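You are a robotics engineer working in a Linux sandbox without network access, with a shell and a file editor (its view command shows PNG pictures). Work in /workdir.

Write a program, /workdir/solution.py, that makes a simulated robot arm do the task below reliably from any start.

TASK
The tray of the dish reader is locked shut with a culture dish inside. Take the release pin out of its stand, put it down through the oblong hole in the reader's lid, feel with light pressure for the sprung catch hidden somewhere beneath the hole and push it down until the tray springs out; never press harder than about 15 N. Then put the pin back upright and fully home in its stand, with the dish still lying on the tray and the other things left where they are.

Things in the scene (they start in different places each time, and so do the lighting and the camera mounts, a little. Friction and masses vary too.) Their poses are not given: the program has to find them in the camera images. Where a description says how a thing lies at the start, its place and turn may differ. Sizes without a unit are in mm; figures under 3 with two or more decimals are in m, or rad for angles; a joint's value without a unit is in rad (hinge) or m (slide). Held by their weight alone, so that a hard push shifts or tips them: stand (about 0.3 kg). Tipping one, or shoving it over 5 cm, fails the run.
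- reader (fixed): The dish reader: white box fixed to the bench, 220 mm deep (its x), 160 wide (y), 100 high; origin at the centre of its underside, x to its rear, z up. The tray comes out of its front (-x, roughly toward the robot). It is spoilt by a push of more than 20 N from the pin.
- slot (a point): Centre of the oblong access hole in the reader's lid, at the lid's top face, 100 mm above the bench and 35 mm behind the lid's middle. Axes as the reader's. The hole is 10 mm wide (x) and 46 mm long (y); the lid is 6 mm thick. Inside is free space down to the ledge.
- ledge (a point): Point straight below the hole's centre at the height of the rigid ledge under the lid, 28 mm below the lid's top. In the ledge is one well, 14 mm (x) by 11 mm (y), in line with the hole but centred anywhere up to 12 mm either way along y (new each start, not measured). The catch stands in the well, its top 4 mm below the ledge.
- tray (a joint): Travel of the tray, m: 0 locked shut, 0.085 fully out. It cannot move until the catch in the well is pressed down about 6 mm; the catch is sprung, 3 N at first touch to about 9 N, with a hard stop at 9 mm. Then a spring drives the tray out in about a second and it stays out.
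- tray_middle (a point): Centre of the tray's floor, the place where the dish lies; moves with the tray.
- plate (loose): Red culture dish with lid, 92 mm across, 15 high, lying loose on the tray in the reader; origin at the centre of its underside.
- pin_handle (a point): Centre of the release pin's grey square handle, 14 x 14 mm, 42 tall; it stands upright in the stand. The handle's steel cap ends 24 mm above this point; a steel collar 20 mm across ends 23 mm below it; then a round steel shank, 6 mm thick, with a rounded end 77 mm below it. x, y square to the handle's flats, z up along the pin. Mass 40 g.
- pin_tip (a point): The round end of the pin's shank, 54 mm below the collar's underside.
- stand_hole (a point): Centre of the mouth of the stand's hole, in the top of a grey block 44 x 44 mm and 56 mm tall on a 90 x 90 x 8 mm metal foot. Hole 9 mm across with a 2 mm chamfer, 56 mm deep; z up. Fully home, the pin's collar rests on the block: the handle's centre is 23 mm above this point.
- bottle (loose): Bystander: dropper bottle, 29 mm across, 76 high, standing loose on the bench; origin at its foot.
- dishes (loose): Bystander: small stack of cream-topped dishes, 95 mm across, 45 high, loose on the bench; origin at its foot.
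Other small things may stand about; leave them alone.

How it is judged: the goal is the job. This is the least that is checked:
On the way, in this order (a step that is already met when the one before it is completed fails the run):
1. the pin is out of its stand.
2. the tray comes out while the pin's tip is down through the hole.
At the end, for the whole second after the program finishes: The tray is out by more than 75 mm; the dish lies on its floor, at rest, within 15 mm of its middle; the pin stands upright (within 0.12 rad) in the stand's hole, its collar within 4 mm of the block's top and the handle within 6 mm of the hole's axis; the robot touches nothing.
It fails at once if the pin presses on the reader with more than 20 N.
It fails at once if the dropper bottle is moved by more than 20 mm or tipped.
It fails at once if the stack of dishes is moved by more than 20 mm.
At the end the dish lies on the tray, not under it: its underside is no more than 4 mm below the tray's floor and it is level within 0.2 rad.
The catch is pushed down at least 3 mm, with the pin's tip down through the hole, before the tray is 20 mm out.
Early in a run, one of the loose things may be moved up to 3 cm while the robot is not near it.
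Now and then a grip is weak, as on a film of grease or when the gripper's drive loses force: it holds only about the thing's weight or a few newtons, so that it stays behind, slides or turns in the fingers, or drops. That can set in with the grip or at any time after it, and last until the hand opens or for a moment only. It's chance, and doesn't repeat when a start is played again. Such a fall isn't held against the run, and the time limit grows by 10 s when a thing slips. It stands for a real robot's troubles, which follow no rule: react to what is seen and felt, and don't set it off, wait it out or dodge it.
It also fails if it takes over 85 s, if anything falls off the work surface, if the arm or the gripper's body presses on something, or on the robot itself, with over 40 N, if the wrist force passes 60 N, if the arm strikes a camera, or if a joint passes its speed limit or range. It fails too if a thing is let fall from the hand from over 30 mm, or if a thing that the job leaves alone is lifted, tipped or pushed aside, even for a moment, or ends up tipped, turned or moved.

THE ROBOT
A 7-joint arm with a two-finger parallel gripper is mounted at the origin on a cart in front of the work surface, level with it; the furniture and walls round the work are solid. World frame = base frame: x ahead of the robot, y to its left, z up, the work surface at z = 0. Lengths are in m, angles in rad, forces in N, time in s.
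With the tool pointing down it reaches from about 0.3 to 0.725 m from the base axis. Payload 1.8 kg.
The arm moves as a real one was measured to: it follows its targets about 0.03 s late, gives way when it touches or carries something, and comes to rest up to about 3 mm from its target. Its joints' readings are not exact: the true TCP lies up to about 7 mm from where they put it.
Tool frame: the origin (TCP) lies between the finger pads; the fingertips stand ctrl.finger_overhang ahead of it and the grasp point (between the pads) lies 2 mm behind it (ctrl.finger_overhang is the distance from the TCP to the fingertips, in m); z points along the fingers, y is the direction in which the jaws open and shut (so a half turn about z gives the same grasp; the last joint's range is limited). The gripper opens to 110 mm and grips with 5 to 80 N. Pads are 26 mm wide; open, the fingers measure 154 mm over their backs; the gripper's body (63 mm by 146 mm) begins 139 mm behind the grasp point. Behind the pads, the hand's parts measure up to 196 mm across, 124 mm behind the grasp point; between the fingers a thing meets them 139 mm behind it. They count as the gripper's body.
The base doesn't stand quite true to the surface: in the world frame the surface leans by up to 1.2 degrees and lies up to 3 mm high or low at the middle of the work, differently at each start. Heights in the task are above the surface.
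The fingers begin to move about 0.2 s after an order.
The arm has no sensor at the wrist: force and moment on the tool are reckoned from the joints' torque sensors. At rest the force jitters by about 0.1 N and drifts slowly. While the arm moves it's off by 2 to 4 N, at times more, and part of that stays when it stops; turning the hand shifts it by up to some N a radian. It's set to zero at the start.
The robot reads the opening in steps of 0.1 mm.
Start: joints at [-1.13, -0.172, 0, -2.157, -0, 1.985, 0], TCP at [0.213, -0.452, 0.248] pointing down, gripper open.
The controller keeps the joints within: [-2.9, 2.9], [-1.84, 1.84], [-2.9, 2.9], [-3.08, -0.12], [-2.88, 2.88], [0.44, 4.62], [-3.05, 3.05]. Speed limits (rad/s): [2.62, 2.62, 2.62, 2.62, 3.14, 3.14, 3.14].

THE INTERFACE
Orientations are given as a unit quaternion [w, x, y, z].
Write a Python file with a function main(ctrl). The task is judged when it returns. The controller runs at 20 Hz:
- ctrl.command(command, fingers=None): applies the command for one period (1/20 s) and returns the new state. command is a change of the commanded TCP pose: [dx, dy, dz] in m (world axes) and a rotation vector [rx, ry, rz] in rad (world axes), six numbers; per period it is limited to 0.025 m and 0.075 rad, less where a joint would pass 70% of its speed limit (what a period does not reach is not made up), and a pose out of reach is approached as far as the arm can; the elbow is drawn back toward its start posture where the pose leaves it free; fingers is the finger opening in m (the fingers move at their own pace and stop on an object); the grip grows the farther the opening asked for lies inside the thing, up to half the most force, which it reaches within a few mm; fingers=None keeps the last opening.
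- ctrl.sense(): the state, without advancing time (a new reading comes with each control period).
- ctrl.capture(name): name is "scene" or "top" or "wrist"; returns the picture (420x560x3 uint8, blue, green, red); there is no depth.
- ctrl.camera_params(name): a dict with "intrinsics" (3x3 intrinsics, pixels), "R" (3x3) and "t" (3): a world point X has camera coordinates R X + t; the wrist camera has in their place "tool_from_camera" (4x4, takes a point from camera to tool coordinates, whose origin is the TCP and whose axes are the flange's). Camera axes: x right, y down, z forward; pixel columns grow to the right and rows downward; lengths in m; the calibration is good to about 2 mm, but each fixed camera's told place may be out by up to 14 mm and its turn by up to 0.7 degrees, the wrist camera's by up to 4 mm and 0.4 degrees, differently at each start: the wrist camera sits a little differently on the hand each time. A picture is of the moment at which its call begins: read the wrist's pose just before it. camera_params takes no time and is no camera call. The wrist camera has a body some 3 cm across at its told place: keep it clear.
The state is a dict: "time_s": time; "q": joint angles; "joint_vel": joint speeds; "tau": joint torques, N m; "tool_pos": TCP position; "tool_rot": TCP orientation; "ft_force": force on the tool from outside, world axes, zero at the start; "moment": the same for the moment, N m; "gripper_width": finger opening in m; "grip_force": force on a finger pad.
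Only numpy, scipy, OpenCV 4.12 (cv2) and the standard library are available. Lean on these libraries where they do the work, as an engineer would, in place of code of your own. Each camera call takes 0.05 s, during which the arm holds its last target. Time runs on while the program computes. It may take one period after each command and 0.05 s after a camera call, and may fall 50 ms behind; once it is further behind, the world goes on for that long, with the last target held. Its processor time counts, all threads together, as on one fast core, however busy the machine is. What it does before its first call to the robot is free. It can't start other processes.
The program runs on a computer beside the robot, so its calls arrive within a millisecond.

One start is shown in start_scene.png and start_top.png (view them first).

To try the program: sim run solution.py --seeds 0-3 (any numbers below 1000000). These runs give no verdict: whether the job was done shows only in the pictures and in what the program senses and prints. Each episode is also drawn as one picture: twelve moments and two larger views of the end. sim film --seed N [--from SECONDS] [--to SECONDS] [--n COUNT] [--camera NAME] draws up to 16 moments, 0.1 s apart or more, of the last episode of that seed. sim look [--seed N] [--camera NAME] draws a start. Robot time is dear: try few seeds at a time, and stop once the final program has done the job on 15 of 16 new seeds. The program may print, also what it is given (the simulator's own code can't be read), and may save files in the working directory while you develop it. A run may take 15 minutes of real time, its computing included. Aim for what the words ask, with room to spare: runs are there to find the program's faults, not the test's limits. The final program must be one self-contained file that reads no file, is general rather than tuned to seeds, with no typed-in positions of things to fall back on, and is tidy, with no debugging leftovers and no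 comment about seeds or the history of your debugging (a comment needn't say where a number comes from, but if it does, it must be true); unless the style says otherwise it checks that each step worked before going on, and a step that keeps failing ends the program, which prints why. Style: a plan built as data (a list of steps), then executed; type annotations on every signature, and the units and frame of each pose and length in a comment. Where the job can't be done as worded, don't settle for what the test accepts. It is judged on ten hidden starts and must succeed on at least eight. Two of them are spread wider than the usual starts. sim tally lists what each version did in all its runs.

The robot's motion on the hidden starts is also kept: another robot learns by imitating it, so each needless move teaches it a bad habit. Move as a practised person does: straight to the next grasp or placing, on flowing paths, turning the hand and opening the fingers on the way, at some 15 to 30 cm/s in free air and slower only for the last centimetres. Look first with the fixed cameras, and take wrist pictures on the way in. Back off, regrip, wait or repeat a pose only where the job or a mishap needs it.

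View /workdir/start_scene.png

View /workdir/start_top.png

```bash
cd /workdir; ls -la; sim --help; sim run --help; sim look --help; sim film --help; nproc; python3 -V
```

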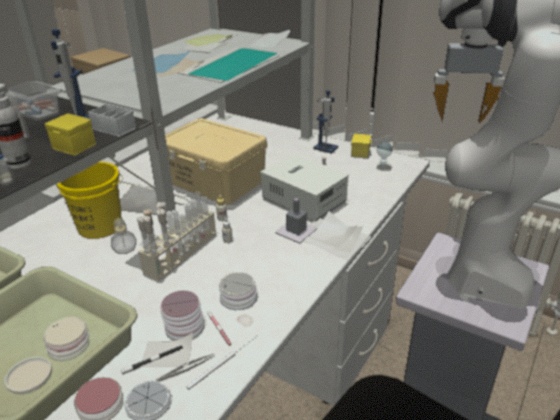

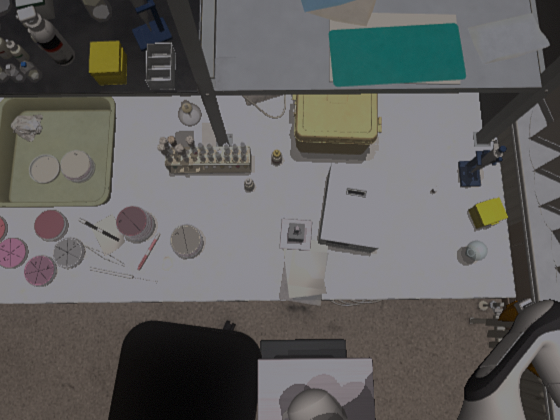

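```text
total 688
drwxr-xr-x  3 agent agent   4096 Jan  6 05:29 .
drwxr-xr-x 23 root  root    4096 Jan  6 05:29 ..
drwxr-xr-x  2 agent agent   4096 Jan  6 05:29 pics
-rw-r--r--  1 agent agent 394037 Jan  1  1970 start_scene.png
-rw-r--r--  1 agent agent 294244 Jan  1  1970 start_top.png
usage: sim [-h] {run,look,film,tally} ...

positional arguments:
  {run,look,film,tally}

options:
  -h, --help            show this help message and exit
usage: sim run [-h] [--seeds SEEDS] [--film] program

positional arguments:
  program

options:
  -h, --help     show this help message and exit
  --seeds SEEDS
  --film
usage: sim look [-h] [--seed SEED] [--camera CAMERA]

options:
  -h, --help       show this help message and exit
  --seed SEED
  --camera CAMERA
usage: sim film [-h] [--seed SEED] [--from START] [--to STOP] [--n N]
                [--camera CAMERA]

options:
  -h, --help       show this help message and exit
  --seed SEED
  --from START
  --to STOP
  --n N
  --camera CAMERA
4
Python 3.13.15
```

```bash
cd /workdir; for s in 0 1 2 3 4 5; do sim look --seed $s --camera top; done; sim look --seed 0 --camera wrist; sim look --seed 0; ls pics; python3 -c "import cv2,scipy,numpy;print(cv2.__version__,scipy.__version__,numpy.__version__)"; pip list 2>/dev/null
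```

```text
picture: /workdir/pics/look_1.png
picture: /workdir/pics/look_2.png
picture: /workdir/pics/look_3.png
picture: /workdir/pics/look_4.png
picture: /workdir/pics/look_5.png
picture: /workdir/pics/look_6.png
picture: /workdir/pics/look_7.png
picture: /workdir/pics/look_8.png
look_1.png
look_2.png
look_3.png
look_4.png
look_5.png
look_6.png
look_7.png
look_8.png
4.12.0 1.16.1 2.3.5
```

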